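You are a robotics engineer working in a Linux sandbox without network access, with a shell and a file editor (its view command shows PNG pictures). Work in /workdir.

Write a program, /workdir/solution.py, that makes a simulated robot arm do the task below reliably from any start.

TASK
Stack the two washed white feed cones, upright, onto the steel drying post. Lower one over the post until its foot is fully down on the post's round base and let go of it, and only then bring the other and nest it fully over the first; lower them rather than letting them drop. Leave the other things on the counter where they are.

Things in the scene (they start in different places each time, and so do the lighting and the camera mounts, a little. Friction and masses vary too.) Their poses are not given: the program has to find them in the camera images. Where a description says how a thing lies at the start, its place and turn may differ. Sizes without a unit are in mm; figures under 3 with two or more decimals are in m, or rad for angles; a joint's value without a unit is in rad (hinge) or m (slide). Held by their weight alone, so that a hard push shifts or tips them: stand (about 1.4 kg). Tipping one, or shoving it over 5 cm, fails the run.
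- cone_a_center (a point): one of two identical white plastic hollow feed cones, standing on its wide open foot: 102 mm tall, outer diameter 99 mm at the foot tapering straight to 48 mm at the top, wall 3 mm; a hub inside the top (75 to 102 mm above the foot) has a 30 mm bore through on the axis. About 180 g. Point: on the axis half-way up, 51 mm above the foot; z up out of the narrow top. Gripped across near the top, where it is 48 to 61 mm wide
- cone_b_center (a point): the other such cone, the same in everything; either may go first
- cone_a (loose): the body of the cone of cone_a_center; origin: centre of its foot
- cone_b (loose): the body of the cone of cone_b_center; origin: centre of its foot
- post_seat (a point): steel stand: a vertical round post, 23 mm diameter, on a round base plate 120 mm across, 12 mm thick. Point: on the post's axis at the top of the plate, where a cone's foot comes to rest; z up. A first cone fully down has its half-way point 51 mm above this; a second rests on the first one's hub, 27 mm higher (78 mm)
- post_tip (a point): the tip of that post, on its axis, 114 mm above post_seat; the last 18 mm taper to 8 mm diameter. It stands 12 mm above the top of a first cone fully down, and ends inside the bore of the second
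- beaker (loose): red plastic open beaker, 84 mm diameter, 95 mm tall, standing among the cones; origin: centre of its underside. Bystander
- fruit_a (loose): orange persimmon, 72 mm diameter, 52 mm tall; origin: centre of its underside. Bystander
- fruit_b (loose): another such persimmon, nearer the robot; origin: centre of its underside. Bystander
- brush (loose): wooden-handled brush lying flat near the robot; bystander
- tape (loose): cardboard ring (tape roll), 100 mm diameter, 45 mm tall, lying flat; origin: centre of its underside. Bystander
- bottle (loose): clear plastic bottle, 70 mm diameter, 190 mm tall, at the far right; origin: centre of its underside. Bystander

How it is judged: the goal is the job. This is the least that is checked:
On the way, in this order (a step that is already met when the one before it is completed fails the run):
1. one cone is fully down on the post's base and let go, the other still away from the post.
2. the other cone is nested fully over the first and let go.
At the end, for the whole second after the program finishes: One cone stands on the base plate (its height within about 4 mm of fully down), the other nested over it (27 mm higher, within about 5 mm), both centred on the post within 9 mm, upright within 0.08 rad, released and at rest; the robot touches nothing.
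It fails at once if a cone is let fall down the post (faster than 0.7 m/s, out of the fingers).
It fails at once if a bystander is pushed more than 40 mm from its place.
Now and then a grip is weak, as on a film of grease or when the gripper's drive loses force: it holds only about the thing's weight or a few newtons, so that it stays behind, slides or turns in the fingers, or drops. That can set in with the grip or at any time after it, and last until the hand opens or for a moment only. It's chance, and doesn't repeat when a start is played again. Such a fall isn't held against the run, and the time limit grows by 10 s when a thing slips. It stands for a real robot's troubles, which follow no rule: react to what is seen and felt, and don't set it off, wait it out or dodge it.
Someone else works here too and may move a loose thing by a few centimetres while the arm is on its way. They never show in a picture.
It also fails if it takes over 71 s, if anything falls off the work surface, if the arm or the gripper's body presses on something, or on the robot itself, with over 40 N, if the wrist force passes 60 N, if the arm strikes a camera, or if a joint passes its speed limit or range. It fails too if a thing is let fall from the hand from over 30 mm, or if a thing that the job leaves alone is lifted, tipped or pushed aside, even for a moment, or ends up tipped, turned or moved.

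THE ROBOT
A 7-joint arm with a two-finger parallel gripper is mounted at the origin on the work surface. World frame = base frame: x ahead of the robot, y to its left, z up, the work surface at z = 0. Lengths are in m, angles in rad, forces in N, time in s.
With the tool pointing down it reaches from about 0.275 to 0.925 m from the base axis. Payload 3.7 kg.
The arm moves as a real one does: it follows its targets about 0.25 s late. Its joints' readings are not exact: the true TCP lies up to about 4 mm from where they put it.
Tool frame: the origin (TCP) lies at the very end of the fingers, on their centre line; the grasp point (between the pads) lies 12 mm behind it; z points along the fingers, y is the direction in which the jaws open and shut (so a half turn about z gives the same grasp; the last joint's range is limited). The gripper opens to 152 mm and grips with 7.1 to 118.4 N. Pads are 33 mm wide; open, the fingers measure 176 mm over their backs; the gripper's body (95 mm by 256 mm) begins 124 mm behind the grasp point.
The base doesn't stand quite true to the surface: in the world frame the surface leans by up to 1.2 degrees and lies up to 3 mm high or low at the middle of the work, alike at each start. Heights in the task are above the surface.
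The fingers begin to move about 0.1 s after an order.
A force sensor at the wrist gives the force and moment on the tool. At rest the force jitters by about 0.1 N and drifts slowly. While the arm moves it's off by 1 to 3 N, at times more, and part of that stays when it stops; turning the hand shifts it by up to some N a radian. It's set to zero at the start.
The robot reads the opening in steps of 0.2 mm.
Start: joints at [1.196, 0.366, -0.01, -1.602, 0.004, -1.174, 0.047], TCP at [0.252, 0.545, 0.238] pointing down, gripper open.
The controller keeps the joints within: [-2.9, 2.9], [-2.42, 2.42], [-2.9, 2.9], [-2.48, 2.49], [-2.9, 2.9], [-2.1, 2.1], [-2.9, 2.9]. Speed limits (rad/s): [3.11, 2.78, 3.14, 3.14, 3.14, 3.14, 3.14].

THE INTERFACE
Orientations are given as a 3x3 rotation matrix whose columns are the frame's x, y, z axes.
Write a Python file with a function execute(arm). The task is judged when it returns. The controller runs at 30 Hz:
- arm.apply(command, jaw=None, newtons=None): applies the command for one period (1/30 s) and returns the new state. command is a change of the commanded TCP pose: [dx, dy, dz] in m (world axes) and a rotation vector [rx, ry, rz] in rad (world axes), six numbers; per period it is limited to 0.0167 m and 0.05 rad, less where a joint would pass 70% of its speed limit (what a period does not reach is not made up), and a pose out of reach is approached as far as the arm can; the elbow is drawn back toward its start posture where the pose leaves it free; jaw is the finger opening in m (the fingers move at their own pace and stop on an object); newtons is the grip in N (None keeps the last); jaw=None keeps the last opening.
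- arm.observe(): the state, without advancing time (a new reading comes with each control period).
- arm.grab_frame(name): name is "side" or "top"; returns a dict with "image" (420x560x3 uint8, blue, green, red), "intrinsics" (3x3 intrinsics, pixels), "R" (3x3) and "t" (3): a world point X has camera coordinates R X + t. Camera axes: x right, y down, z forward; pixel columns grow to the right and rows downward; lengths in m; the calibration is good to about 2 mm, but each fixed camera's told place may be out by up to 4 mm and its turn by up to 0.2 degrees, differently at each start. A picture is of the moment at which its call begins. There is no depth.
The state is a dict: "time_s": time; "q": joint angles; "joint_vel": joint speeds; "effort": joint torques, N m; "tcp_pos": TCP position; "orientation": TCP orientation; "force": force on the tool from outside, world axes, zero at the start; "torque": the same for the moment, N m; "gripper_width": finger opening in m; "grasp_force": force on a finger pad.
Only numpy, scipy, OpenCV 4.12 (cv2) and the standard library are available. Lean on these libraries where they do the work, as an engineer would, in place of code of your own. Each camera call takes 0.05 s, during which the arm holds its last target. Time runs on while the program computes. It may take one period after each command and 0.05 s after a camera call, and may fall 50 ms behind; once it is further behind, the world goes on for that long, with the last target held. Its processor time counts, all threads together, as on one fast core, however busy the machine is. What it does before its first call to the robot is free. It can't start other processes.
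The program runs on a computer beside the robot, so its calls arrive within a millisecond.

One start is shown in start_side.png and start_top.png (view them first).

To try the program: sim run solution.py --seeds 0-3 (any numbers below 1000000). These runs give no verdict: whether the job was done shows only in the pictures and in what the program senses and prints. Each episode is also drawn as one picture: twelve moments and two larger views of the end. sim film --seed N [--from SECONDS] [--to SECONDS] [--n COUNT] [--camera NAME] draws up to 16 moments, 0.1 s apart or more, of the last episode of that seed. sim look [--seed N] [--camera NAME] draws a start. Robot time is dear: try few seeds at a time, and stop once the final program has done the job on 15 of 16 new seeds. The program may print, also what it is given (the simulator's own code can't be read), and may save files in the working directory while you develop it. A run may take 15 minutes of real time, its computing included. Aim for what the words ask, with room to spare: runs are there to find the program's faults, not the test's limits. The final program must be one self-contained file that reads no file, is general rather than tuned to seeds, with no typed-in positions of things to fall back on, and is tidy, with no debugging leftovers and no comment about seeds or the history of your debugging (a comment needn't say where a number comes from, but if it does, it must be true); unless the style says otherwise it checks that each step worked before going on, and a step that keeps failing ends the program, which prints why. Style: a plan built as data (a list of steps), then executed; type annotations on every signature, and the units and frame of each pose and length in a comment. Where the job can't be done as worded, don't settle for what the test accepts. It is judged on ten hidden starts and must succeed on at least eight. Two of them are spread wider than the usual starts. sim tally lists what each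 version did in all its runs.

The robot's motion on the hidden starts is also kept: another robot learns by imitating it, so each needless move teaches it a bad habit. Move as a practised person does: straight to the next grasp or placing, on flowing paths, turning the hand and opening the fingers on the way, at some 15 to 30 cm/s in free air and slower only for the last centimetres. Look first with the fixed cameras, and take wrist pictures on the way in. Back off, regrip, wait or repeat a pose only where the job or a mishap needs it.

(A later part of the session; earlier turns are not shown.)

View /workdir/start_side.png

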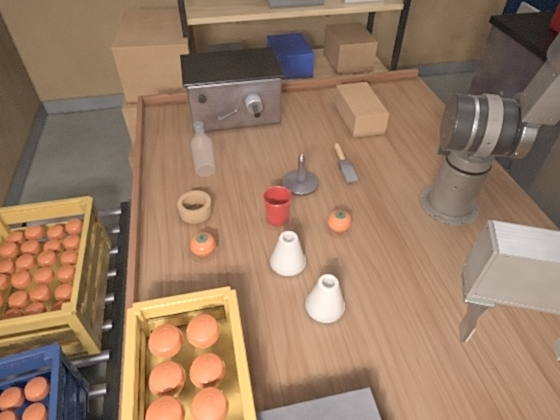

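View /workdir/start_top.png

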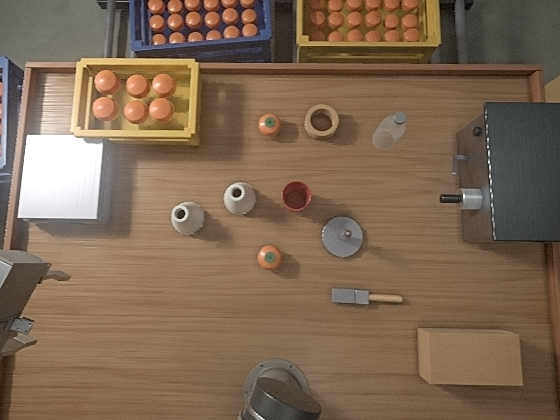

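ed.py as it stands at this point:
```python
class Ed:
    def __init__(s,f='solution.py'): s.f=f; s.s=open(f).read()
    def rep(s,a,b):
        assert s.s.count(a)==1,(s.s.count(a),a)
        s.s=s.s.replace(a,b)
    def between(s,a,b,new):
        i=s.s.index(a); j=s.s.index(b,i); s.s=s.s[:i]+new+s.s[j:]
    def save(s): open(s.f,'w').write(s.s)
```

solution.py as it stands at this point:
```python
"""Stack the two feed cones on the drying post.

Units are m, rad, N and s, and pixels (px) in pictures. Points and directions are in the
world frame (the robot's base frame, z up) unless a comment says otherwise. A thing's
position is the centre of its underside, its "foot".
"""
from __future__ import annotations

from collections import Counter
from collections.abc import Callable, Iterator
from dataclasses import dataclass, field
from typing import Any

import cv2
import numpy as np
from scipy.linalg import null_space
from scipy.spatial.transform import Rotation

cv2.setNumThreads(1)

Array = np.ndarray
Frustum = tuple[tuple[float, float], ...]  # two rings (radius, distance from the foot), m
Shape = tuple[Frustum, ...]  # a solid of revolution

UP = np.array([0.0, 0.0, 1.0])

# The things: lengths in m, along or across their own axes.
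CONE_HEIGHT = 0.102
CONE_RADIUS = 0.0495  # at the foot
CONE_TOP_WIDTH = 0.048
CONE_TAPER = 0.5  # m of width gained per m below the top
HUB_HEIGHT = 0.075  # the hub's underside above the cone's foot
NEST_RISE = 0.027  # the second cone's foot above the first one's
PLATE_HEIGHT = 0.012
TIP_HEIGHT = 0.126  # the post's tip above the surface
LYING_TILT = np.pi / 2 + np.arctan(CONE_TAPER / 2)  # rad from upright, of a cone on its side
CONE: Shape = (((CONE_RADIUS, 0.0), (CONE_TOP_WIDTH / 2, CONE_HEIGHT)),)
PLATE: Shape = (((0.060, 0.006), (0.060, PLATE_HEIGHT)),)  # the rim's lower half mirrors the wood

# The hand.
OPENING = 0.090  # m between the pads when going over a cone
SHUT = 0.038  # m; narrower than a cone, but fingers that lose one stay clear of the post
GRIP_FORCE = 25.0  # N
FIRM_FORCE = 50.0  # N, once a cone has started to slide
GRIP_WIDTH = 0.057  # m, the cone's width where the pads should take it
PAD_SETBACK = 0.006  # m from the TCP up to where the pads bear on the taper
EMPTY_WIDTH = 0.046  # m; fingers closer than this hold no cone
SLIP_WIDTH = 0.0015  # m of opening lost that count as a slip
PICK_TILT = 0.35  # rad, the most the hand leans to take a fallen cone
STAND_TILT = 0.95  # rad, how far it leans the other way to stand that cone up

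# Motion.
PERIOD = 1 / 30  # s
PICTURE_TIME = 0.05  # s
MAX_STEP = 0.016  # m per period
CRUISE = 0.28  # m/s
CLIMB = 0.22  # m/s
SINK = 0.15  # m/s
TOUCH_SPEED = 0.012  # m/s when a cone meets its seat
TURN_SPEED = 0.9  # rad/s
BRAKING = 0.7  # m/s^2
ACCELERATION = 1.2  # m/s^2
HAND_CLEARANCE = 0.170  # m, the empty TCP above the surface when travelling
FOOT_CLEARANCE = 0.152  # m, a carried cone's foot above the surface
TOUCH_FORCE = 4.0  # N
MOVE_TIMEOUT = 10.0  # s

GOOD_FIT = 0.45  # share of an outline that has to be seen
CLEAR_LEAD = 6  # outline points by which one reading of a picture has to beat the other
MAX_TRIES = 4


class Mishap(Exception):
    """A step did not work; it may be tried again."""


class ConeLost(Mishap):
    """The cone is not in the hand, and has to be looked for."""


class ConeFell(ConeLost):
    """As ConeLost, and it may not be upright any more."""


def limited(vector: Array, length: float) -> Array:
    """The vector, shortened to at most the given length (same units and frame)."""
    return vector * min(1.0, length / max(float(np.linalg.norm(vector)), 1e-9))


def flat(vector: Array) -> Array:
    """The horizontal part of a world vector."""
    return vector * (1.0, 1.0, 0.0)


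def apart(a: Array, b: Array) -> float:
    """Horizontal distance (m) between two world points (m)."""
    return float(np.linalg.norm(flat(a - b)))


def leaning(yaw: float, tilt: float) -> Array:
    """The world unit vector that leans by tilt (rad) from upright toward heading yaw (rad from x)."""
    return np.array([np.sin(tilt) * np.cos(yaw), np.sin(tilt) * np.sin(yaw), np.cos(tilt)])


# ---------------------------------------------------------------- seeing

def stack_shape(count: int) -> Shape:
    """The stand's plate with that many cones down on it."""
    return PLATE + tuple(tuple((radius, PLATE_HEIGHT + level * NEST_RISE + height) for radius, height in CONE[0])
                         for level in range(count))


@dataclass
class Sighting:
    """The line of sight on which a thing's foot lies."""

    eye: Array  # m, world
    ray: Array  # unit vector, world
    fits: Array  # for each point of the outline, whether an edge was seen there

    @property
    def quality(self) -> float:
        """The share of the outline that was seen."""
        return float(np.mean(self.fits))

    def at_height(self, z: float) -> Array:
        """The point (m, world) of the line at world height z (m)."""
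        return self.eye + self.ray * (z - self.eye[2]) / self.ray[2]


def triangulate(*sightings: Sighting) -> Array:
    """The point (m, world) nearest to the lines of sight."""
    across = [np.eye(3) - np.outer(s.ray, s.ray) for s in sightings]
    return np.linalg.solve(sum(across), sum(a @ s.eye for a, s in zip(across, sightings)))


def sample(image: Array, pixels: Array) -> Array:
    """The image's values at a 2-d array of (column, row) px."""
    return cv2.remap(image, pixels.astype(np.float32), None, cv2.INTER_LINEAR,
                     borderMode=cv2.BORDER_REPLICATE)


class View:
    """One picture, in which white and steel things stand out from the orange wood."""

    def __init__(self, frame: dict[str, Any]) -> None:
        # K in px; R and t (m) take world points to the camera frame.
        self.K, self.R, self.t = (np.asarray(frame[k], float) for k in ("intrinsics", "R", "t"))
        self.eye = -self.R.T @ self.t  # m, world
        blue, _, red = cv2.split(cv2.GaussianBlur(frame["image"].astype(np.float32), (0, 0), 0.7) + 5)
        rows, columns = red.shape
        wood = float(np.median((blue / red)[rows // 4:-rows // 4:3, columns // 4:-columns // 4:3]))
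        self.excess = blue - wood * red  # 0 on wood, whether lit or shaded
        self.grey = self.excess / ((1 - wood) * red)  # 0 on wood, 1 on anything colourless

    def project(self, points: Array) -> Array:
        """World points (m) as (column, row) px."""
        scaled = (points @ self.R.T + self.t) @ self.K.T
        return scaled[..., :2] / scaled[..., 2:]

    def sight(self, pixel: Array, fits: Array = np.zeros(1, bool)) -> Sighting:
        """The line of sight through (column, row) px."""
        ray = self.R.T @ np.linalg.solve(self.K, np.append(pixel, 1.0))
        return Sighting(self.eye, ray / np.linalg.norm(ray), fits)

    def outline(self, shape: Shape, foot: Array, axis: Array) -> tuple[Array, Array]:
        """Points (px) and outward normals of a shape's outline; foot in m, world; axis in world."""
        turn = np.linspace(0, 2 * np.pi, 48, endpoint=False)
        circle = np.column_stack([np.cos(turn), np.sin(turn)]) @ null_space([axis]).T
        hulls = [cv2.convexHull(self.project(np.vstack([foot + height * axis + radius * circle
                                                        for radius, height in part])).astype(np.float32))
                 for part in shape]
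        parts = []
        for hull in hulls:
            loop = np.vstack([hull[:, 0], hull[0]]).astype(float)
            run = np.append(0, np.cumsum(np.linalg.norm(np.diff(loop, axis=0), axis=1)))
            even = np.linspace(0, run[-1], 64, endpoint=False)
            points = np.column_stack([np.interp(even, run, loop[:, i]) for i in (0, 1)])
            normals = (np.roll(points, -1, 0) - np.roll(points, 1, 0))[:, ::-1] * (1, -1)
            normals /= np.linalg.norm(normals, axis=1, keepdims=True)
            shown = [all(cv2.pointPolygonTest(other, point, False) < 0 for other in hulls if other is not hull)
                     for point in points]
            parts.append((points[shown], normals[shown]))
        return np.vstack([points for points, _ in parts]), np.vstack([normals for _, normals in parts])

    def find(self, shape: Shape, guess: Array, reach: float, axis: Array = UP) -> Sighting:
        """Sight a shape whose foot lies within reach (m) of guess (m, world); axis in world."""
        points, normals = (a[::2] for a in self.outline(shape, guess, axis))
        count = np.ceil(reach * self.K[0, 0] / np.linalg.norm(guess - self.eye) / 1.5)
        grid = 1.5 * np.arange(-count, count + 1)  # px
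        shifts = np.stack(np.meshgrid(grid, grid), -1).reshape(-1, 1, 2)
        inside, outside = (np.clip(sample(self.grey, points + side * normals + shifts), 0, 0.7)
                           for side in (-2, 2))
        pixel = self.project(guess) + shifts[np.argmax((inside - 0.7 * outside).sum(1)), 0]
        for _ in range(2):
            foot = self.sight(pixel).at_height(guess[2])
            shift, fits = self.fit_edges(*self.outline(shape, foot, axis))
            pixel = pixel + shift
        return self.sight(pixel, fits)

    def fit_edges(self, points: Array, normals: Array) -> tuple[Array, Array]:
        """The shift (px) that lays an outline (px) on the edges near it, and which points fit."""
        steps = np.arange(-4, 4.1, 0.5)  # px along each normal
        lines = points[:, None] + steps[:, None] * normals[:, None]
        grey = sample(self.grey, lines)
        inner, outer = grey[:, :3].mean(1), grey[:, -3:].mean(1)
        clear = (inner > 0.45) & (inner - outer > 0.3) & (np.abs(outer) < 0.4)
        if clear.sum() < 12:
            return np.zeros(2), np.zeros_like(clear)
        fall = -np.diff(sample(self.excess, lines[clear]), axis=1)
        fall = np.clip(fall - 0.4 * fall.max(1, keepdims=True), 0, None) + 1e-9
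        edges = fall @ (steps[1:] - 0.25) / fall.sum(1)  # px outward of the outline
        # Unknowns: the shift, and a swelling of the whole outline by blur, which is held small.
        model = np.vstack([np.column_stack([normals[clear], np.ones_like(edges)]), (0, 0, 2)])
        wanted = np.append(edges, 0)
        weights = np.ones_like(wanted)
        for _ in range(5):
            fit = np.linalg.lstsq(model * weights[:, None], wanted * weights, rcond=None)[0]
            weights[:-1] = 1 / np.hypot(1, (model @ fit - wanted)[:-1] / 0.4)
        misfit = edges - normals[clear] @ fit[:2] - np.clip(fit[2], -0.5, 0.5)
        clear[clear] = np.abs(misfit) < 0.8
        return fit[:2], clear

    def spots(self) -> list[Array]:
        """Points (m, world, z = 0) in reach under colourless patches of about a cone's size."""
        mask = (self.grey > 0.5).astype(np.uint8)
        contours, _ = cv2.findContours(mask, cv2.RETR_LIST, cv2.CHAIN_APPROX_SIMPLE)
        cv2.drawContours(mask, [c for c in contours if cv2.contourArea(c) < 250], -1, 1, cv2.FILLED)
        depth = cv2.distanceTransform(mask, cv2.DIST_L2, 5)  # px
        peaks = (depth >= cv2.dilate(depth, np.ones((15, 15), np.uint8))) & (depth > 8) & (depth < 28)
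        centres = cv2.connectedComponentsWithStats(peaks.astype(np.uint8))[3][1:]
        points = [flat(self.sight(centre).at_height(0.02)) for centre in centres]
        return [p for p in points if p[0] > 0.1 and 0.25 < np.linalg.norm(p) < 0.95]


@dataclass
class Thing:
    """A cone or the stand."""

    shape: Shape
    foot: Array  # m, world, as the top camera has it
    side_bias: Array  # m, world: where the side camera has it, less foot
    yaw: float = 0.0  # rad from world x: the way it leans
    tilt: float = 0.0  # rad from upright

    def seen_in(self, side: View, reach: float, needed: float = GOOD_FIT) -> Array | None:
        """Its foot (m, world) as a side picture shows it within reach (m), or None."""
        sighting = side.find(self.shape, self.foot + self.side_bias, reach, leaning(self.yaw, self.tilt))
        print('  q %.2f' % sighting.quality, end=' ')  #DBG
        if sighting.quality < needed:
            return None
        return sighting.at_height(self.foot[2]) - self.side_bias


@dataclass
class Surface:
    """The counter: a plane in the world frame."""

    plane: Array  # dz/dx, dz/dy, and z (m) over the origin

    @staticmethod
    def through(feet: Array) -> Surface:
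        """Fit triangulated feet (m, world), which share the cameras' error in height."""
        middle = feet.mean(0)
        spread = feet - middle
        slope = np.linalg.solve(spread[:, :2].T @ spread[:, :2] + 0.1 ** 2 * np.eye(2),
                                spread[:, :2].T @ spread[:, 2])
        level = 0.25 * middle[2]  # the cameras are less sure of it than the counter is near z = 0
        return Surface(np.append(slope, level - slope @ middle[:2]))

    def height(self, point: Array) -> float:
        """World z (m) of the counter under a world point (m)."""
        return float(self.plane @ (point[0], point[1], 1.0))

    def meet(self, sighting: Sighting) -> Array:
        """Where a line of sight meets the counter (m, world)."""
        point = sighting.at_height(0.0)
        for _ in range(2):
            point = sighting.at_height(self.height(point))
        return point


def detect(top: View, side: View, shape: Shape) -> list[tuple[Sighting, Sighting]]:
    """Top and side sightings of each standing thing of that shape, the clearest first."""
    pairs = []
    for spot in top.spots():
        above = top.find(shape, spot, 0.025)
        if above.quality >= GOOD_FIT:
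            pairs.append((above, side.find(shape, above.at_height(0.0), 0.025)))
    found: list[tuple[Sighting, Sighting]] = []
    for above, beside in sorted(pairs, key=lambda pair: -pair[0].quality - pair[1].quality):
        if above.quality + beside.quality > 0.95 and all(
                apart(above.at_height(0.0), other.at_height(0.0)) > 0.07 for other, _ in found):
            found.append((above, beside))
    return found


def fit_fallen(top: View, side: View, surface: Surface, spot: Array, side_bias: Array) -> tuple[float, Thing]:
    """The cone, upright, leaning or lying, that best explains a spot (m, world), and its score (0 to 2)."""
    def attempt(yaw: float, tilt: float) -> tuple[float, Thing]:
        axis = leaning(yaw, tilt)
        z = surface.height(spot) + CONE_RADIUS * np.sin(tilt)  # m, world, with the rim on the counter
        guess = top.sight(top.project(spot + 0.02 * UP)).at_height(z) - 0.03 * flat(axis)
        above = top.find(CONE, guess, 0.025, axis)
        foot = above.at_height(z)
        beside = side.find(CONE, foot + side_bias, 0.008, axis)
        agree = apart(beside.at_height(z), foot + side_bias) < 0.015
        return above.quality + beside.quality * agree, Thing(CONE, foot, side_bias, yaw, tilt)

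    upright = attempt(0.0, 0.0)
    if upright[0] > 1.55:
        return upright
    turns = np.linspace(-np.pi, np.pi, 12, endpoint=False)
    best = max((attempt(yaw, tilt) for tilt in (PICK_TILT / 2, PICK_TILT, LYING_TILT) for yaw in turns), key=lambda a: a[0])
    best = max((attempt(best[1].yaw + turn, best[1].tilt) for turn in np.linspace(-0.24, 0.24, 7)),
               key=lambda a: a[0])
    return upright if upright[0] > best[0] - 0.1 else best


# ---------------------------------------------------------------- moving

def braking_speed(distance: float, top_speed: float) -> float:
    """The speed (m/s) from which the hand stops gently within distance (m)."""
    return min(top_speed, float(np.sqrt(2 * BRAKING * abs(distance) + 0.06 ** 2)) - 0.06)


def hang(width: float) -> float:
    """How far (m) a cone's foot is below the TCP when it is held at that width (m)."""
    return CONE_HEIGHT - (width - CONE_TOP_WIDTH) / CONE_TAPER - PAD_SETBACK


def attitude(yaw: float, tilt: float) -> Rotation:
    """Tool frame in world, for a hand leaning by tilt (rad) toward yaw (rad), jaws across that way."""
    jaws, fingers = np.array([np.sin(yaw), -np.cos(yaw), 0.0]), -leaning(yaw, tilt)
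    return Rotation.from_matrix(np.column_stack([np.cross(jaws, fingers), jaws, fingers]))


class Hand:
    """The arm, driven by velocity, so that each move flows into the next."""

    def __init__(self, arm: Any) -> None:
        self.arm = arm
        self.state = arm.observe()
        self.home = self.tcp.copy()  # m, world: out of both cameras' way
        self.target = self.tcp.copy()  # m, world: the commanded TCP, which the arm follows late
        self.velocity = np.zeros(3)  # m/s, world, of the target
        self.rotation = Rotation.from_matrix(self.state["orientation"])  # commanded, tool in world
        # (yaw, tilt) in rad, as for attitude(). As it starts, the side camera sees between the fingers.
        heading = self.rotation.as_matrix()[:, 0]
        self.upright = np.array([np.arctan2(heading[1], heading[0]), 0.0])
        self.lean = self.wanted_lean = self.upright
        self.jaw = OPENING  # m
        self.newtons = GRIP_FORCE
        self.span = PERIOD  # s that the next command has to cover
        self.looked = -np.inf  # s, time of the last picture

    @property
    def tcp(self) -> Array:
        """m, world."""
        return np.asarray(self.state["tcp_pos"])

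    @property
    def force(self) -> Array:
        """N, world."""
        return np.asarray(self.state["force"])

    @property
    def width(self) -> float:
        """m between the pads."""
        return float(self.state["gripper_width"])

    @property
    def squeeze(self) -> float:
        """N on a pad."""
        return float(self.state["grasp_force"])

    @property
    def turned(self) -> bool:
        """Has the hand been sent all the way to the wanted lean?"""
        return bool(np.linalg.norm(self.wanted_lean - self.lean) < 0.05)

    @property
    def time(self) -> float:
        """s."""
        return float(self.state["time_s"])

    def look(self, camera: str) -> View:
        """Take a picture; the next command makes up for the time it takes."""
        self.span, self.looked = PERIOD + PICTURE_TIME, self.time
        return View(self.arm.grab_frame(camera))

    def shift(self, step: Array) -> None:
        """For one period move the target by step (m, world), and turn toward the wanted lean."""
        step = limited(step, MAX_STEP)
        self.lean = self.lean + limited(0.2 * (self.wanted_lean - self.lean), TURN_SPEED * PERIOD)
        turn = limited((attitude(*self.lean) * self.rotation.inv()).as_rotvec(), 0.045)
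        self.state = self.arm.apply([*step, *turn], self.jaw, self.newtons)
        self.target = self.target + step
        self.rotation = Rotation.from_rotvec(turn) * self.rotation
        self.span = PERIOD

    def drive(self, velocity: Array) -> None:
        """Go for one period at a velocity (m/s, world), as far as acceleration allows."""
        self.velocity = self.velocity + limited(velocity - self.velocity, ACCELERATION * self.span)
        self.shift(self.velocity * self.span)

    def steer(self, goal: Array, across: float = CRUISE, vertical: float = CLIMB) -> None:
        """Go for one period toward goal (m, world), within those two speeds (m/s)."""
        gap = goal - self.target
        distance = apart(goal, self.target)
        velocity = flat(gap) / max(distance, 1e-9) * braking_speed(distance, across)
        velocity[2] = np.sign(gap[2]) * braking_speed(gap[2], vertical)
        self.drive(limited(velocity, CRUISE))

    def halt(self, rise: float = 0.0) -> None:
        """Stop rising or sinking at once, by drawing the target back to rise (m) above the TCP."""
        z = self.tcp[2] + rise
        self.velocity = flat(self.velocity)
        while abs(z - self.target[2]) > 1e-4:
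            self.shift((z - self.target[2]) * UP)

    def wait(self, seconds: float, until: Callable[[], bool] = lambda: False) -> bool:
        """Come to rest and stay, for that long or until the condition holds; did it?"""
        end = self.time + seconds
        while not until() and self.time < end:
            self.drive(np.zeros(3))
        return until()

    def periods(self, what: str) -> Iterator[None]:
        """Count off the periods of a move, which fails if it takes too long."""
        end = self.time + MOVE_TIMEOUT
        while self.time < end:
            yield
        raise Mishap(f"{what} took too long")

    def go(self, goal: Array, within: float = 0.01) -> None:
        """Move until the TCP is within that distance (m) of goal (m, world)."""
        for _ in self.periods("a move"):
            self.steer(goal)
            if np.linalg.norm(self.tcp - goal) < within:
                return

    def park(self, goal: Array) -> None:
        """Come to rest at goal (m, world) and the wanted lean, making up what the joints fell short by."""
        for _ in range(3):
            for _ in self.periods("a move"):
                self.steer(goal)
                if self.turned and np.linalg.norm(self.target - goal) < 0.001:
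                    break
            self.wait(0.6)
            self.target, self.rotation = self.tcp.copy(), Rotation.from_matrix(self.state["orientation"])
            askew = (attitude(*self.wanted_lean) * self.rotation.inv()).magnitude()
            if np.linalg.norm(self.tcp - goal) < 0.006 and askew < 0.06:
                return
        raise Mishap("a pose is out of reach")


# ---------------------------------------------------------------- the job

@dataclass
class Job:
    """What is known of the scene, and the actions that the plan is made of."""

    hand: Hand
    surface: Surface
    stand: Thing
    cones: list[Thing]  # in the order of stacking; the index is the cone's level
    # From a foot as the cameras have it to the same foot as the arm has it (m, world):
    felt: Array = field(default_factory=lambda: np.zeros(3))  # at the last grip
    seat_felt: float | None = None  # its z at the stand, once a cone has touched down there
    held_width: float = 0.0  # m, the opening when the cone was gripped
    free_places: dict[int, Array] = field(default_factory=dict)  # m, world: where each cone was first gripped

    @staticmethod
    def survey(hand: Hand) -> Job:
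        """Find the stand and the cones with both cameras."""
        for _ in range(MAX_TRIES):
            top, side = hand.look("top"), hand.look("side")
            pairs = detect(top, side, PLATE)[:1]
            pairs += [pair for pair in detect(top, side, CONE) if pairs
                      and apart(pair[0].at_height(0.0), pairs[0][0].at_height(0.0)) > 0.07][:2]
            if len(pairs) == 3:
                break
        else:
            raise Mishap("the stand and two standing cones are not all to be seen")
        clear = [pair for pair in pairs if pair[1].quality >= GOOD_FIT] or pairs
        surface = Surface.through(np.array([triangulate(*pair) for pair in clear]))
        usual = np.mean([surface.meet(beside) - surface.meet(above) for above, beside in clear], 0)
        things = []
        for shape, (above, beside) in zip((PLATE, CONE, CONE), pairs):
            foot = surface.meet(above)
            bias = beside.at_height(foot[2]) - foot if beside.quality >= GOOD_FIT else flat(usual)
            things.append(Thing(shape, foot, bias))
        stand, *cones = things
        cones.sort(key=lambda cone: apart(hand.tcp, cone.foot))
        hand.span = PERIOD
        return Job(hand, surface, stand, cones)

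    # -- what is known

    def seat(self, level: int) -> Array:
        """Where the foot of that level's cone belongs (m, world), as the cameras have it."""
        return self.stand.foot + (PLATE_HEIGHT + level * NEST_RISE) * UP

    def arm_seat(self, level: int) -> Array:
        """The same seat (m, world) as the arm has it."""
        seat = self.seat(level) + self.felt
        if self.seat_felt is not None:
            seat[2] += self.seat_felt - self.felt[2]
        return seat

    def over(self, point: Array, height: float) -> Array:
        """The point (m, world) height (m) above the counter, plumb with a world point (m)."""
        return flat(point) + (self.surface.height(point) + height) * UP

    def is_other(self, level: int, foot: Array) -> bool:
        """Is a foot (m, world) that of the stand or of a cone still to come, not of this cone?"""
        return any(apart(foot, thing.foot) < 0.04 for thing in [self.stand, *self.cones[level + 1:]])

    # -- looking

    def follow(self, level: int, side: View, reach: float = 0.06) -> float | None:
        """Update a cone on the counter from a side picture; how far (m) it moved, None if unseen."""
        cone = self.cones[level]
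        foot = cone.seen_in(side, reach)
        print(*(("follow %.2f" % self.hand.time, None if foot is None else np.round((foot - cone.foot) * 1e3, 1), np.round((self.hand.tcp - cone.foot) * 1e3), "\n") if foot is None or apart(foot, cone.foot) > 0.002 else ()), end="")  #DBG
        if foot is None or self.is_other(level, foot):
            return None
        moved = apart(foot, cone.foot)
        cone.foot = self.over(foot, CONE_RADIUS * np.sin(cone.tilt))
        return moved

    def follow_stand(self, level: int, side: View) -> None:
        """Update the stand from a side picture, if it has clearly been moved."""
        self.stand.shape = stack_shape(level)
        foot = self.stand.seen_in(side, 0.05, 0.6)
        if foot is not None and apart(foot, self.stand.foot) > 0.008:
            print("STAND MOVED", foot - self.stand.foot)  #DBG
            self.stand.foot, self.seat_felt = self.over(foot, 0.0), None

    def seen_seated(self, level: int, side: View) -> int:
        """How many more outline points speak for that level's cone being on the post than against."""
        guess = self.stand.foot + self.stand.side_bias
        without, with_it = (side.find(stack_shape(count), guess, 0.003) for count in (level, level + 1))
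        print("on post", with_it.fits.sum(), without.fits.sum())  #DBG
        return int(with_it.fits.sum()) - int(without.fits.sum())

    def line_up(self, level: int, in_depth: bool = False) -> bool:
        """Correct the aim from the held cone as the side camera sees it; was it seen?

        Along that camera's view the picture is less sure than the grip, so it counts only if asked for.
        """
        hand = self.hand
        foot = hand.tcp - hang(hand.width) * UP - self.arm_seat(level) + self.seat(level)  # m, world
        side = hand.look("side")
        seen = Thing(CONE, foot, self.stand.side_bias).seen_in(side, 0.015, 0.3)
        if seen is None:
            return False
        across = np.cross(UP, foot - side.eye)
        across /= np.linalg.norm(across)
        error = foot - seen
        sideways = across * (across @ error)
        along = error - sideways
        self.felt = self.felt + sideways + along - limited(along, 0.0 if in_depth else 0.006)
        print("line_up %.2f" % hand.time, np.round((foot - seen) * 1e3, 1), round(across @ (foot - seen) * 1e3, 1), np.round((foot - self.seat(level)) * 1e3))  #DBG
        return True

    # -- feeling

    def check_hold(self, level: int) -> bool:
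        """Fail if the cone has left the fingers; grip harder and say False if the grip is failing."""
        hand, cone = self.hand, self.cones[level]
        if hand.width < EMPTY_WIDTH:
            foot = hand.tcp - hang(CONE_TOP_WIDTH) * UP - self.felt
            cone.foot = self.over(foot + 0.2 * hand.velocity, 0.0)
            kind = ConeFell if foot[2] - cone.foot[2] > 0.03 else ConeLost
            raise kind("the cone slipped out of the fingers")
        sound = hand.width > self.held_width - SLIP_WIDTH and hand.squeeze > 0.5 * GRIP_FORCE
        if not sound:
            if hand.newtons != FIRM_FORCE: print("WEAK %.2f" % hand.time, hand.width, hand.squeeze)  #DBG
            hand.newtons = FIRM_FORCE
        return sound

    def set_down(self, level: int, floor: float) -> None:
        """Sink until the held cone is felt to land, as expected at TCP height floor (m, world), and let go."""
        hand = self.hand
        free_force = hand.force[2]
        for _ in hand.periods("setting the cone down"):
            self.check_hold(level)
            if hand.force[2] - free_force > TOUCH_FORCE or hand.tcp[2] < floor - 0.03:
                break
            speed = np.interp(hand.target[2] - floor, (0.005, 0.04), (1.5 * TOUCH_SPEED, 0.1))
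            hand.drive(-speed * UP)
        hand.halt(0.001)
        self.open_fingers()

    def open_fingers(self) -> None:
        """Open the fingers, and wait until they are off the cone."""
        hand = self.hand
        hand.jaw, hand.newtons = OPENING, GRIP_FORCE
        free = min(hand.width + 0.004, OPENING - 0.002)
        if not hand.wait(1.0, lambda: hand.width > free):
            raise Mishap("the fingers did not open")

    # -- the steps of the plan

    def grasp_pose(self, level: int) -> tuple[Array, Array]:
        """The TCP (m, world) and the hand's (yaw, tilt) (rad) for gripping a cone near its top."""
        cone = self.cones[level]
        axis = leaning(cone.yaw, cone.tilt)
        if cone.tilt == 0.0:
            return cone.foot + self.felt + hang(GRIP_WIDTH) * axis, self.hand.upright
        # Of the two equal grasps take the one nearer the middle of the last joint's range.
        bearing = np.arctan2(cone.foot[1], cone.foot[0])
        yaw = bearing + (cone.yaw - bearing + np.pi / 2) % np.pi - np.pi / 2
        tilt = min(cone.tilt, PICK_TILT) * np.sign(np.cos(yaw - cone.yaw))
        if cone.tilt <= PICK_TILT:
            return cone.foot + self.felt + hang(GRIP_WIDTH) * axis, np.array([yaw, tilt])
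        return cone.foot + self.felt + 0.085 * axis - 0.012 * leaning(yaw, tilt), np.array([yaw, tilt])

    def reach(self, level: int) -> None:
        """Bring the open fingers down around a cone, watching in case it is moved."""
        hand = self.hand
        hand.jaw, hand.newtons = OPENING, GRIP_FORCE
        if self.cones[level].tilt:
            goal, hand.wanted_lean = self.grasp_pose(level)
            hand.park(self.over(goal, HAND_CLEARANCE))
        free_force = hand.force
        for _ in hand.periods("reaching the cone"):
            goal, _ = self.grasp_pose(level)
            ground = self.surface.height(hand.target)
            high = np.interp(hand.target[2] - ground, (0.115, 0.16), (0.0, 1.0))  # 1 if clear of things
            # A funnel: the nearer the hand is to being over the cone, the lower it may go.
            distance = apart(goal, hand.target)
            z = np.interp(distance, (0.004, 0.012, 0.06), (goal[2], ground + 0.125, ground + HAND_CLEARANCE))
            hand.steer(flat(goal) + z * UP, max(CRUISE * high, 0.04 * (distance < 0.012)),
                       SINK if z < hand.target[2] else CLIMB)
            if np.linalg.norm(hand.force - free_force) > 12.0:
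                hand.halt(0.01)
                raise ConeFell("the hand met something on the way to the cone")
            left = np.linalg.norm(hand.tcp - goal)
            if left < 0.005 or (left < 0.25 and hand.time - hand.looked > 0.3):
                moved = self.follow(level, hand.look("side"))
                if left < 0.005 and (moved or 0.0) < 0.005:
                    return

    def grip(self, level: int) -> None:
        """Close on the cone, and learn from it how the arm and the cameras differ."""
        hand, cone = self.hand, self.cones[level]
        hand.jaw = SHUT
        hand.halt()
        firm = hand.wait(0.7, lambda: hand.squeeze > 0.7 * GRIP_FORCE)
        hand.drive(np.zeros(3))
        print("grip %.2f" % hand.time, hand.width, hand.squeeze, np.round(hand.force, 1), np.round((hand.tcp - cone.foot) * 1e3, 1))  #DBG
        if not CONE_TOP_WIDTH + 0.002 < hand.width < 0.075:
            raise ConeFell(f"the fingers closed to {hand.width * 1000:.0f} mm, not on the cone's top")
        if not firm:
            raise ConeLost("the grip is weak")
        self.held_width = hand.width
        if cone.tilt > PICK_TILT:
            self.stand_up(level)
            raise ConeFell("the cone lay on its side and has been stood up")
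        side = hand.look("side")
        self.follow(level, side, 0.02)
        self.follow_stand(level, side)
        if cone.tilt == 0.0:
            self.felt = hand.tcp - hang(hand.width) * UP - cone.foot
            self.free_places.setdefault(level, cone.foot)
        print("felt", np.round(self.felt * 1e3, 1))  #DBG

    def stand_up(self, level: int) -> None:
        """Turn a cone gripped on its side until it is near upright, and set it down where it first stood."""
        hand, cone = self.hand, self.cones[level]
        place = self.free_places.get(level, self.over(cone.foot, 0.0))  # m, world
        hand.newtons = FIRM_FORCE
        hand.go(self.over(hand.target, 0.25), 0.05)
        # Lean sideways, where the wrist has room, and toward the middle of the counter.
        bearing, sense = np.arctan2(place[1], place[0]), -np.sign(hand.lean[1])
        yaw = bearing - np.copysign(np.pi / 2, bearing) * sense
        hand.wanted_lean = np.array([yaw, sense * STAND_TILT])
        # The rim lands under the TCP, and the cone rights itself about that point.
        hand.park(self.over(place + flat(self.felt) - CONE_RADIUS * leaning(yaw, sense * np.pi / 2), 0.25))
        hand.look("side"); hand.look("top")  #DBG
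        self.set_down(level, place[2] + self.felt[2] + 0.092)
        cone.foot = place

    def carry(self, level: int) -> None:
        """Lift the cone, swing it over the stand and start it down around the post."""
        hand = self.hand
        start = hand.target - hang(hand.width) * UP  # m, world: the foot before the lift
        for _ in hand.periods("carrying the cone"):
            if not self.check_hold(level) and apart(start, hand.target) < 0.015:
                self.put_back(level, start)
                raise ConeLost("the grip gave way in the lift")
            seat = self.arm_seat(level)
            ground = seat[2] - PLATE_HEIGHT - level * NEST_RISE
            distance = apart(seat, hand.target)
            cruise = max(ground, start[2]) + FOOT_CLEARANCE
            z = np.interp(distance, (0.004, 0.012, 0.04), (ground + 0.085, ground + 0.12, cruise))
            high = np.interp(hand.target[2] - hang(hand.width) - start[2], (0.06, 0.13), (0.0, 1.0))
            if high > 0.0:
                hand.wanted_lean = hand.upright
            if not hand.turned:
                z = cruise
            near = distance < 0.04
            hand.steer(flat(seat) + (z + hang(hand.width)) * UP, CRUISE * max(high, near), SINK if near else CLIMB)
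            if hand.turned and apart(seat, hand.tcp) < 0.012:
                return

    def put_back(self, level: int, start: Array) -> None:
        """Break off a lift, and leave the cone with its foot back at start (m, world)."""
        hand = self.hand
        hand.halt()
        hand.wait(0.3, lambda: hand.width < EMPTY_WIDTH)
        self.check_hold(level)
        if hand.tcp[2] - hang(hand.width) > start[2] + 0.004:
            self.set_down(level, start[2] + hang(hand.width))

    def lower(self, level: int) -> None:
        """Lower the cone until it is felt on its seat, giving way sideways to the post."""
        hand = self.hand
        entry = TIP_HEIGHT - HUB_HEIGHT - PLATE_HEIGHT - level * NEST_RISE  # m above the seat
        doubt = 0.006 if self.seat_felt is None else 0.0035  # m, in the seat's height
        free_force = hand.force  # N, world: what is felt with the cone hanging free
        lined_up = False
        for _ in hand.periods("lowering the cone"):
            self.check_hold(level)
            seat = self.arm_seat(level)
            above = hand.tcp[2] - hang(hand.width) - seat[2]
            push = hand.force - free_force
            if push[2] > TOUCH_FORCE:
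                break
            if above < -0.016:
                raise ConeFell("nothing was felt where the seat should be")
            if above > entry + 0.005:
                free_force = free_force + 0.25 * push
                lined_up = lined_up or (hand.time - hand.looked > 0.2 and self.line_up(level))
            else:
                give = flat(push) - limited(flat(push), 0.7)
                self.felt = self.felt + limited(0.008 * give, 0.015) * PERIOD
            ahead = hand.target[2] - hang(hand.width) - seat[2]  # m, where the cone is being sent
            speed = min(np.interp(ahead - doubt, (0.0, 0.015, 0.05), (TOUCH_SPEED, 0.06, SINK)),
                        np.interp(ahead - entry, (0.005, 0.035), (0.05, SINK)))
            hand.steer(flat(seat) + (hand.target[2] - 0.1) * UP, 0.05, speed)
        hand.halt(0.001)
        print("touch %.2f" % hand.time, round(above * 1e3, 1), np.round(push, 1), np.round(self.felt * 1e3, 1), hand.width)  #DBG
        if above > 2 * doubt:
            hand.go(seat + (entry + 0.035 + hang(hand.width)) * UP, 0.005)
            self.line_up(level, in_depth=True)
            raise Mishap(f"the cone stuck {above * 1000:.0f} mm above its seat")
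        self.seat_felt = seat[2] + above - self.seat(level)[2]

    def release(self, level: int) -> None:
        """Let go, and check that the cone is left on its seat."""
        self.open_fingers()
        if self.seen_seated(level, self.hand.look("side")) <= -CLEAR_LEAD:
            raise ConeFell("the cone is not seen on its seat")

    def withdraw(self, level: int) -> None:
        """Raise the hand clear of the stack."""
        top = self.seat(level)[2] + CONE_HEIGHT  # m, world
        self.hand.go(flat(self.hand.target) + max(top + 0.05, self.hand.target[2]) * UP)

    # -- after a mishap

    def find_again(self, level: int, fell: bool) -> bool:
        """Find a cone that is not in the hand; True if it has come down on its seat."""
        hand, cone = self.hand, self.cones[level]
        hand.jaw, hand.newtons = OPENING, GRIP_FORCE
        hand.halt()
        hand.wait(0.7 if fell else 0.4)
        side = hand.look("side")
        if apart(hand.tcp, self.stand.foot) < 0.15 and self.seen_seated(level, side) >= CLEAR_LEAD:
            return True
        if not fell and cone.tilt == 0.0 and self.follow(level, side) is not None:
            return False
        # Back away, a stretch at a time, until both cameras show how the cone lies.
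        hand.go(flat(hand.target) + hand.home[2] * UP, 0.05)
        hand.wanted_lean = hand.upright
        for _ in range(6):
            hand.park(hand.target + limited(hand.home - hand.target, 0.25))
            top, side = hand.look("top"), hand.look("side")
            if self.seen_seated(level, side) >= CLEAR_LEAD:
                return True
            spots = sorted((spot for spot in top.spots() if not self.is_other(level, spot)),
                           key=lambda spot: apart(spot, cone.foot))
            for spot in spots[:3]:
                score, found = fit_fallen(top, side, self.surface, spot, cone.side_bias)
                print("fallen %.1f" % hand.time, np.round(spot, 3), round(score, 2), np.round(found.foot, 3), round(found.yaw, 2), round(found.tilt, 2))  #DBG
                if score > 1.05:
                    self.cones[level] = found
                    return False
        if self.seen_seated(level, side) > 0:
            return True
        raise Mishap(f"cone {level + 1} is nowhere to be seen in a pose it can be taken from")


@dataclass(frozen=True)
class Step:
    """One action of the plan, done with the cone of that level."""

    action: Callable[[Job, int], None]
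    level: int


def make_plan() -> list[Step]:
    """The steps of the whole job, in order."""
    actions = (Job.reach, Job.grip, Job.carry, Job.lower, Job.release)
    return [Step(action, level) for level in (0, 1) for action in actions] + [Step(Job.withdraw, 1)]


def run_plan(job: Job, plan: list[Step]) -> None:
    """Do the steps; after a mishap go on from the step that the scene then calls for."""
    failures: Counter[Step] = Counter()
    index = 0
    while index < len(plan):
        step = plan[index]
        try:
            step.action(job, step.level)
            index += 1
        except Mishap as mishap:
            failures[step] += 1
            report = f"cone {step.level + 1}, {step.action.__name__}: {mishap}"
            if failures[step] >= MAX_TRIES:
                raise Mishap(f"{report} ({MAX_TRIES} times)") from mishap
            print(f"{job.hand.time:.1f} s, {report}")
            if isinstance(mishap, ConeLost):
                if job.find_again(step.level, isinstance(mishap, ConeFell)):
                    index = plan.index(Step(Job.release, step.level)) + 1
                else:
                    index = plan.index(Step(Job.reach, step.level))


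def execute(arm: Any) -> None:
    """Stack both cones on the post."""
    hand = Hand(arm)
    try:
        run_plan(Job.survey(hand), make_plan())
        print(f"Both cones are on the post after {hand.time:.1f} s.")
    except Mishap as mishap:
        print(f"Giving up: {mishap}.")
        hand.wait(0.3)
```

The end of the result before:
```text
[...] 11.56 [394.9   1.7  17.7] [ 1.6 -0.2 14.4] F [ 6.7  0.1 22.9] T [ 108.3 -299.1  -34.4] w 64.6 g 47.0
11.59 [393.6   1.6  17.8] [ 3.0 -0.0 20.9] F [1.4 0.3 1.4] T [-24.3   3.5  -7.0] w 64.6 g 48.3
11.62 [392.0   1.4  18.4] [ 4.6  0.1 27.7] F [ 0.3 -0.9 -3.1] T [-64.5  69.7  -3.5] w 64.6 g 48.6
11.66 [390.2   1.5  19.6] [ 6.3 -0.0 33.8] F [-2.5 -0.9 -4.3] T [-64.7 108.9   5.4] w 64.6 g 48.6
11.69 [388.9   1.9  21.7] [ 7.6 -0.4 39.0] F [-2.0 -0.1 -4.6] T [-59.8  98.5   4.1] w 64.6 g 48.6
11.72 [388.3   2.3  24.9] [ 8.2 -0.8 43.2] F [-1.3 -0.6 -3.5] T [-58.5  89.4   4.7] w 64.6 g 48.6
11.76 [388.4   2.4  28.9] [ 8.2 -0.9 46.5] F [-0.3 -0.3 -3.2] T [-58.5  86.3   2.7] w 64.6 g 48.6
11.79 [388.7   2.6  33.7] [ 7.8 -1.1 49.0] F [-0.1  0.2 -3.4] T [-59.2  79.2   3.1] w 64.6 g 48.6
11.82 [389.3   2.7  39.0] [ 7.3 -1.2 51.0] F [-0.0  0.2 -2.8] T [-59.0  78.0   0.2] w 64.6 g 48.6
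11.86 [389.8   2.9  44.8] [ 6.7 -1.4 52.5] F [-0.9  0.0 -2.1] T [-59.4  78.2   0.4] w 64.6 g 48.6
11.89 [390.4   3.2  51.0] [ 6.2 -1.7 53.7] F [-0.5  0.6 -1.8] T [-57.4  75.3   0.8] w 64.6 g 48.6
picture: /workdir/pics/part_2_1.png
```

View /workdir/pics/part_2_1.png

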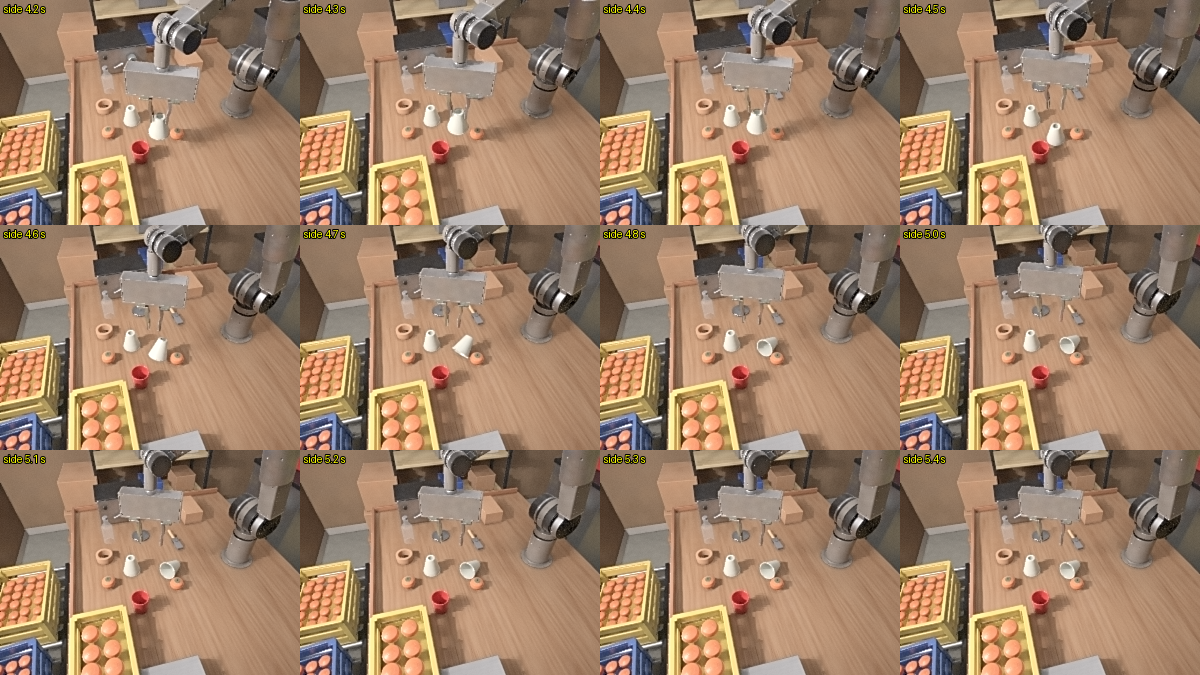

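```bash
cd /workdir; python3 - <<'E'
from ed import Ed
e=Ed()
e.between("    def halt(self","    def wait(",'''    def halt(self, rise: float = 0.0) -> None:
        """Stop sinking at once, by drawing the target up to at least rise (m) above the TCP."""
        z = self.tcp[2] + rise  # m, world
        self.velocity = flat(self.velocity)
        while z - self.target[2] > 1e-4:
            self.shift((z - self.target[2]) * UP)

''')
e.rep("(np.abs(outer) < 0.4)","(outer > -0.4) & (outer < 0.55)")
e.between("    def spots(self","@dataclass\nclass Thing",'''    def spots(self, known: Sequence[Thing] = ()) -> list[Array]:
        """Points (m, world, z = 0) in reach under cone-sized colourless patches, known things aside."""
        points: list[Array] = []
        for threshold in (0.5, 0.7):  # the second one sees through glare on the wood
            mask = (self.grey > threshold).astype(np.uint8)
            contours, _ = cv2.findContours(mask, cv2.RETR_LIST, cv2.CHAIN_APPROX_SIMPLE)
            cv2.drawContours(mask, [c for c in contours if cv2.contourArea(c) < 250], -1, 1, cv2.FILLED)
            for thing in known:
                outline, _ = self.outline(thing.shape, thing.foot, UP)
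                cv2.fillConvexPoly(mask, cv2.convexHull(outline.round().astype(np.int32)), 0)
            depth = cv2.distanceTransform(mask, cv2.DIST_L2, 5)  # px
            peaks = (depth >= cv2.dilate(depth, np.ones((15, 15), np.uint8))) & (depth > 8) & (depth < 28)
            for centre in cv2.connectedComponentsWithStats(peaks.astype(np.uint8))[3][1:]:
                point = flat(self.sight(centre).at_height(0.02))
                in_reach = point[0] > 0.1 and 0.25 < np.linalg.norm(point) < 0.95
                if in_reach and all(apart(point, other) > 0.02 for other in points):
                    points.append(point)
        return points


''')
e.rep("import Callable, Iterator","import Callable, Iterator, Sequence")
e.rep('''def detect(top: View, side: View, shape: Shape) -> list[tuple[Sighting, Sighting]]:
    """Top and side sightings of each standing thing of that shape, the clearest first."""
    pairs = []
    for spot in top.spots():''','''def detect(top: View, side: View, spots: list[Array], shape: Shape) -> list[tuple[Sighting, Sighting]]:
    """Top and side sightings of the things of a shape standing at spots (m, world), the clearest first."""
    pairs = []
    for spot in spots:''')
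e.rep("above.quality + beside.quality > 0.95 and","max(above.quality, beside.quality) > 0.6 and")
e.between("            pairs = detect(top, side, PLATE)","            if len(pairs) == 3",'''            spots = top.spots()
            pairs = detect(top, side, spots, PLATE)[:1]
            for plate, _ in pairs:
                spots = [spot for spot in spots if apart(spot, plate.at_height(0.0)) > 0.06]
            pairs += detect(top, side, spots, CONE)[:2]
''')
e.between("    def is_other","    # -- looking",'''    def others(self, level: int) -> list[Thing]:
        """The stand with the cones already on it, and the cone still to come after that level's."""
        return [replace(self.stand, shape=stack_shape(level)), *self.cones[level + 1:]]

''')
e.rep("dataclass, field","dataclass, field, replace")
e.rep("    def follow(self, level: int, side: View, reach: float = 0.06)","    def follow(self, level: int, side: View)")
e.rep("foot = cone.seen_in(side, reach)","foot = cone.seen_in(side, 0.06, 0.38)")
e.rep("if foot is None or self.is_other(level, foot):","if foot is None or any(apart(foot, other.foot) < 0.04 for other in self.others(level)):")
e.rep('''        self.stand.shape = stack_shape(level)
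        foot = self.stand.seen_in(side, 0.05, 0.6)''','''        foot = self.others(level)[0].seen_in(side, 0.05, 0.6)''')
e.rep("needed: float = GOOD_FIT)","needed: float)")
e.rep('''"""Its foot (m, world) as a side picture shows it within reach (m), or None."""''','''"""Its foot (m, world), if a side picture shows the needed share of it within reach (m)."""''')
e.rep('''                moved = self.follow(level, hand.look("side"))
''','''                side = hand.look("side")
                self.follow_stand(level, side)
                moved = self.follow(level, side)
''')
e.between("        if cone.tilt > PICK_TILT:\n            self.stand_up","        print(\"felt\"",'''        if cone.tilt == 0.0:
            self.follow(level, hand.look("side"))
            self.felt = hand.tcp - hang(hand.width) * UP - cone.foot
            self.free_places.setdefault(level, cone.foot)
''')
e.rep("np.arctan2(place[1], place[0]), -np.sign(hand.lean[1])","np.arctan2(place[1], place[0]), -np.sign(self.grasp_pose(level)[1][1])")
e.rep('''        hand.look("side"); hand.look("top")  #DBG
''','')
e.rep('''        cone.foot = place

''','''        cone.foot = place
        self.find_again(level, fell=True)
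        if self.cones[level].tilt > PICK_TILT:
            raise ConeFell("the cone fell over again")

''')
e.rep("        hand.wait(0.3, lambda: hand.width < EMPTY_WIDTH)","        hand.wait(0.5, lambda: hand.width < EMPTY_WIDTH)")
e.rep('''        lined_up = False
        for _ in hand.periods("lowering the cone"):
            self.check_hold(level)
''','''        lined_up, top_speed = False, SINK
        for _ in hand.periods("lowering the cone"):
            if not self.check_hold(level) and top_speed == SINK:
                # Fingers that lose the cone now would come down on its top: stop, then creep on.
                hand.halt(0.002)
                top_speed = 2 * TOUCH_SPEED
                continue
''')
e.rep("np.interp(ahead - entry, (0.005, 0.035), (0.05, SINK)))","np.interp(ahead - entry, (0.005, 0.035), (0.05, SINK)), top_speed)")
e.rep("        hand.halt()\n        hand.wait(0.7 if fell","        hand.halt(0.003)\n        hand.wait(0.7 if fell")
e.rep('''            spots = sorted((spot for spot in top.spots() if not self.is_other(level, spot)),
                           key=lambda spot: apart(spot, cone.foot))
''','''            spots = sorted(top.spots(self.others(level)), key=lambda spot: apart(spot, cone.foot))
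''')
e.between("def make_plan","def execute",'''def make_plan(first_level: int = 0, lying: bool = False) -> list[Step]:
    """The steps that finish the job from that level's cone on, which may be lying on its side."""
    righting = (Job.reach, Job.grip, Job.stand_up) if lying else ()
    stacking = (Job.reach, Job.grip, Job.carry, Job.lower, Job.release)
    return ([Step(action, first_level) for action in righting]
            + [Step(action, level) for level in range(first_level, 2) for action in stacking]
            + [Step(Job.withdraw, 1)])


def run_plan(job: Job, plan: list[Step]) -> None:
    """Do the steps. A failed one is tried again, with a new plan if the cone got away."""
    failures: Counter[Step] = Counter()
    while plan:
        step = plan[0]
        try:
            step.action(job, step.level)
            plan = plan[1:]
        except Mishap as mishap:
            failures[step] += 1
            report = f"cone {step.level + 1}, {step.action.__name__}: {mishap}"
            if failures[step] >= MAX_TRIES:
                raise Mishap(f"{report} ({MAX_TRIES} times)") from mishap
            print(f"{job.hand.time:.1f} s, {report}")
            if not isinstance(mishap, ConeLost):
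                continue
            if job.find_again(step.level, isinstance(mishap, ConeFell)):
                plan = make_plan(step.level + 1)
            else:
                plan = make_plan(step.level, job.cones[step.level].tilt > PICK_TILT)


''')
e.save()
E
cat > t5.py <<'E'
import pickle,glob,time
from solution import *
np.set_printoptions(precision=2,suppress=True,linewidth=200)
for f in sorted(glob.glob('data/cap*')):
    d=pickle.load(open(f,'rb')); t=time.time()
    top,side=View(d[1]['top']),View(d[1]['side']); sp=top.spots()
    out=[[(round(a.quality,2),round(b.quality,2)) for a,b in detect(top,side,sp,sh)] for sh in (PLATE,CONE)]
    print(len(sp),out,'%.2f'%(time.time()-t), np.sort([top.find(CONE,s,.025).quality for s in sp])[::-1][:5])
E
python3 t5.py
cat > edge.py <<'E'

# ---- test harness: leave the first cone with its foot on the plate's edge ----
_carry=Job.carry; _done=[]
def carry(self,level):
    if _done: return _carry(self,level)
    _done.append(1); h=self.hand
    h.go(self.over(h.target,0.24),0.03)
    p=self.stand.foot+np.array([-0.05,0.075,0])
    h.park(self.over(p,0.24)); self.set_down(level,0.092); h.wait(0.6)
    self.cones[level].foot=p
    raise ConeFell("left on the plate's edge for the test")
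Job.carry=carry
E
t(){ (cat solution.py; echo "$2"; cat ${3:-drop.py} rec.py) > dev$1.py; sim run dev$1.py --seeds $1 | sed -E 's/ +q [0-9.]+//g'; }
t 7 "LEVEL=0;WHEN=lambda j,h: apart(h.tcp,j.stand.foot)<0.02 and h.tcp[2]<0.135"; t 11 "" edge.py
```

```text
7 [[(1.0, 0.95)], [(0.98, 1.0), (0.97, 1.0)]] 0.14 [0.98 0.97 0.28 0.27 0.25]
5 [[(1.0, 0.84)], [(0.86, 0.78), (0.81, 0.75)]] 0.10 [0.86 0.81 0.41 0.2  0.16]
5 [[(1.0, 0.95)], [(0.98, 1.0), (0.75, 0.95)]] 0.09 [0.98 0.75 0.41 0.22 0.14]
6 [[(1.0, 0.95)], [(0.91, 1.0), (0.89, 1.0)]] 0.09 [0.91 0.89 0.42 0.25 0.19]
5 [[(1.0, 0.97)], [(0.83, 0.88), (0.78, 0.78)]] 0.08 [0.83 0.78 0.34 0.31 0.22]
6 [[(1.0, 0.91)], [(0.77, 1.0), (0.72, 0.91)]] 0.09 [0.77 0.72 0.39 0.27 0.14]
6 [[(1.0, 0.97)], [(0.91, 1.0), (0.95, 0.77)]] 0.09 [0.95 0.91 0.36 0.27 0.12]
5 [[(1.0, 0.95)], [(0.92, 0.97), (0.84, 1.0)]] 0.09 [0.92 0.84 0.28 0.28 0.16]
6 [[(1.0, 0.95)], [(0.94, 1.0), (0.88, 0.91)]] 0.11 [0.94 0.88 0.33 0.31 0.28]
5 [[(1.0, 0.97)], [(0.89, 1.0), (0.62, 1.0)]] 0.09 [0.89 0.62 0.39 0.17 0.17]
7 [[(1.0, 0.98)], [(0.92, 0.98), (0.84, 1.0)]] 0.12 [0.92 0.91 0.84 0.41 0.16]
5 [[(1.0, 0.95)], [(0.81, 0.91), (0.75, 0.89)]] 0.10 [0.81 0.75 0.39 0.2  0.16]
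5 [[(1.0, 0.84)], [(0.91, 1.0), (0.73, 0.88)]] 0.09 [0.91 0.73 0.41 0.22 0.14]
5 [[(1.0, 0.95)], [(0.97, 1.0), (0.92, 0.98)]] 0.11 [0.97 0.92 0.28 0.27 0.  ]
seed 7: ran (17.73 s)
  peaks (forces smoothed over 0.04 s; joint_speed as a share of its limit): {'wrist_N': 15.32, 'joint_speed': 0.21}
  printed:
 grip 3.80 0.056323000000000005 24.327785358473193 [0.3 0.1 0.8] [ 0.7  1.5 80.1]
 follow 3.80 [-3.4  0.7 -0. ] [ 1.  1. 80.] 
    felt [4.  0.8 0.8]
 line_up 5.95 [-0.5 -1.   0. ] 0.1 [  6.  -8. 109.]
    FORCED OPEN 6.67 [0.44  0.335 0.134]
    WEAK 6.80 0.058890000000000005 0.0
    7.0 s, cone 1, lower: the cone slipped out of the fingers
    on post 65 47
 grip 10.95 0.055266 24.16176287638791 [-0.9  0.7 -1.2] [ 5.3  2.1 81. ]
 follow 10.95 [ 1.8 -1.5 -0. ] [ 5.  2. 81.] 
    felt [ 3.5  3.5 -0.4]
 line_up 13.87 [ 1.4 -0.8  0. ] 1.6 [  2. -10.  87.]
    touch 15.45 0.8 [-0.4  0.   7.6] [ 4.8  2.7 -0.4] 0.055266
    on post 56 41
    Both cones are on the post after 16.3 s.
    /workdir/data/run_1799219114634905669.pkl
seed 7 drawn, picture: /workdir/pics/film_34_7.png
1 run
seed 11: ran (32.23 s, 0.05 s of it while the program computed)
  peaks (forces smoothed over 0.04 s; joint_speed as a share of its limit): {'wrist_N': 18.34, 'joint_speed': 0.39}
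  printed:
 grip 2.97 0.05587 24.263088362404233 [ 0.1 -0.6  0.7] [-0.   1.4 80.5]
 follow 2.97 [-6.5  3.  -0. ] [-0.  1. 80.] 
    felt [ 6.5 -1.6  0.1]
    10.0 s, cone 1, carry: left on the plate's edge for the test
    on post 26 38
    on post 26 41
    fallen 13.4 [ 0.429 -0.227  0.   ] 1.5 [ 0.429 -0.243  0.006] 2.17 0.17
 grip 18.00 0.05587 24.21274073087261 [-0.4  0.7  0.1] [ 1.6 13.1 78.2]
    felt [ 6.5 -1.6  0.1]
 line_up 20.73 [-6.9 -2.  -0. ] -6.3 [ -1.   5. 152.]
    touch 22.95 3.3 [ 0.2 -1.3  4.6] [ 2.7 -6.5  0.1] 0.055719000000000005
    on post 44 16
 grip 26.05 0.055719000000000005 24.082633101909323 [-0.  -0.3 -1.4] [ 4.4 -4.3 79.8]
 felt [ 5.1 -4.3 -0.7]
 line_up 28.23 [-2.7  6.6  0. ] -4.1 [ 7.  8. 78.]
    touch 29.92 -3.5 [0.4 0.4 4.3] [ 1.2 -3.4 -0.7] 0.055719000000000005
    on post 54 34
    Both cones are on the post after 30.8 s.
    /workdir/data/run_1799219227999401206.pkl
seed 11 drawn, picture: /workdir/pics/film_35_11.png
1 run
```

```bash
cd /workdir; sed -i 's/hand.halt(0.002)/hand.halt(0.006)/' solution.py; cat > miss.py <<'E'

# ---- test harness: spoil the aim once per cone ----
_lu=Job.line_up; _done=set()
def line_up(self,level,in_depth=False):
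    r=_lu(self,level,in_depth)
    if r and level not in _done:
        _done.add(level); self.felt=self.felt+np.array(ERR[level]); print('SPOILT',ERR[level])
    return r
Job.line_up=line_up
E
t(){ (cat solution.py; echo "$2"; cat ${3:-drop.py} rec.py) > dev$1.py; sim run dev$1.py --seeds $1 | sed -E 's/ +q [0-9.]+//g'; }
t 12 "ERR=[[0.016,0,0],[0.007,-0.004,0]]" miss.py;  t 13 "ERR=[[0.007,-0.004,0],[0.0,0.014,0]]" miss.py
```

```text
seed 12: ran (11.98 s)
  peaks (forces smoothed over 0.04 s; joint_speed as a share of its limit): {'wrist_N': 15.34, 'joint_speed': 0.19}
  printed:
 grip 2.63 0.056323000000000005 24.03476543689976 [ 0.1 -0.3 -1.4] [ 0.5  0.9 80.4]
 felt [1.3 0.3 1. ]
 line_up 4.45 [-0.6 -2.3 -0. ] 0.1 [-12.  -0. 112.]
    SPOILT [0.016, 0, 0]
    touch 5.20 40.2 [-3.  1. 14.] [17.3  0.3  1. ] 0.056323000000000005
 5.9 s, cone 1, lower: the cone stuck 40 mm above its seat
 touch 6.65 37.4 [-1.2  3.7 21.1] [17.3  0.3  1. ] 0.056323000000000005
 7.3 s, cone 1, lower: the cone stuck 37 mm above its seat
 line_up 7.75 [  4.7 -30.9   0. ] 12.0 [ 4.  2. 63.]
    touch 8.13 35.3 [-0.3  6.1 11.4] [ 23.5 -24.8   1. ] 0.056474
 line_up 8.83 [ -9.1 -22.3  -0. ] -3.4 [-0.  1. 70.]
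    8.8 s, cone 1, lower: the cone stuck 35 mm above its seat
 line_up 9.05 [ 0.6 -1.6 -0. ] 0.9 [10. 22. 72.]
    touch 9.60 41.2 [ 0.4 -0.9 10.3] [ 15.3 -47.2   1. ] 0.056021
 Giving up: cone 1, lower: the cone stuck 41 mm above its seat (4 times).
    /workdir/data/run_1799219300947007439.pkl
seed 12 drawn, picture: /workdir/pics/film_36_12.png
1 run
seed 13: ran (19.7 s)
  peaks (forces smoothed over 0.04 s; joint_speed as a share of its limit): {'wrist_N': 11.68, 'joint_speed': 0.16}; upsets: ['cone_a was moved 32 mm at 0.8 s']
  printed:
 follow 1.08 [-17.3 -26.9   0. ] [-101.   83.  179.] 
 grip 2.70 0.055417 24.1591322304771 [ 0.3 -0.1 -0.9] [ 0.2  0.9 80.6]
 felt [ 1.1  0.7 -0.6]
 line_up 4.68 [-2.  -2.7  0. ] -1.8 [ -8.   7. 114.]
    SPOILT [0.007, -0.004, 0]
    touch 5.83 19.7 [-5.3  1.5  5.8] [ 4.8 -2.9 -0.6] 0.055417
 line_up 6.60 [-5.6  0.5  0. ] -5.6 [ 0.  0. 70.]
    6.6 s, cone 1, lower: the cone stuck 20 mm above its seat
 line_up 6.82 [-0.3  0.3  0. ] -0.3 [ 6.  0. 72.]
    touch 8.83 -1.4 [-0.9  0.3  7.2] [-1.1 -2.4 -0.6] 0.055417
    on post 61 42
 grip 12.12 0.055719000000000005 24.124107681855094 [ 0.4  0.2 -0.8] [-0.6 -1.9 80. ]
 felt [-0.4 -1.6 -0.6]
 line_up 14.50 [-1.3 -2.9  0. ] -1.1 [-4. -8. 81.]
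    SPOILT [0.0, 0.014, 0]
    touch 15.32 11.8 [ 1.6 -3.9  4.4] [-1.2 11.5 -0.6] 0.055568000000000006
 line_up 15.98 [  0.3 -16.7  -0. ] 1.0 [ 0. -1. 42.]
    16.0 s, cone 2, lower: the cone stuck 12 mm above its seat
 line_up 16.20 [0.1 0.4 0. ] 0.1 [-0. 16. 45.]
    touch 17.42 0.2 [-1.2  1.5  8.4] [-0.7 -5.1 -0.6] 0.055568000000000006
    on post 63 33
    Both cones are on the post after 18.3 s.
    /workdir/data/run_1799219396556899846.pkl
seed 13 drawn, picture: /workdir/pics/film_37_13.png
1 run
```

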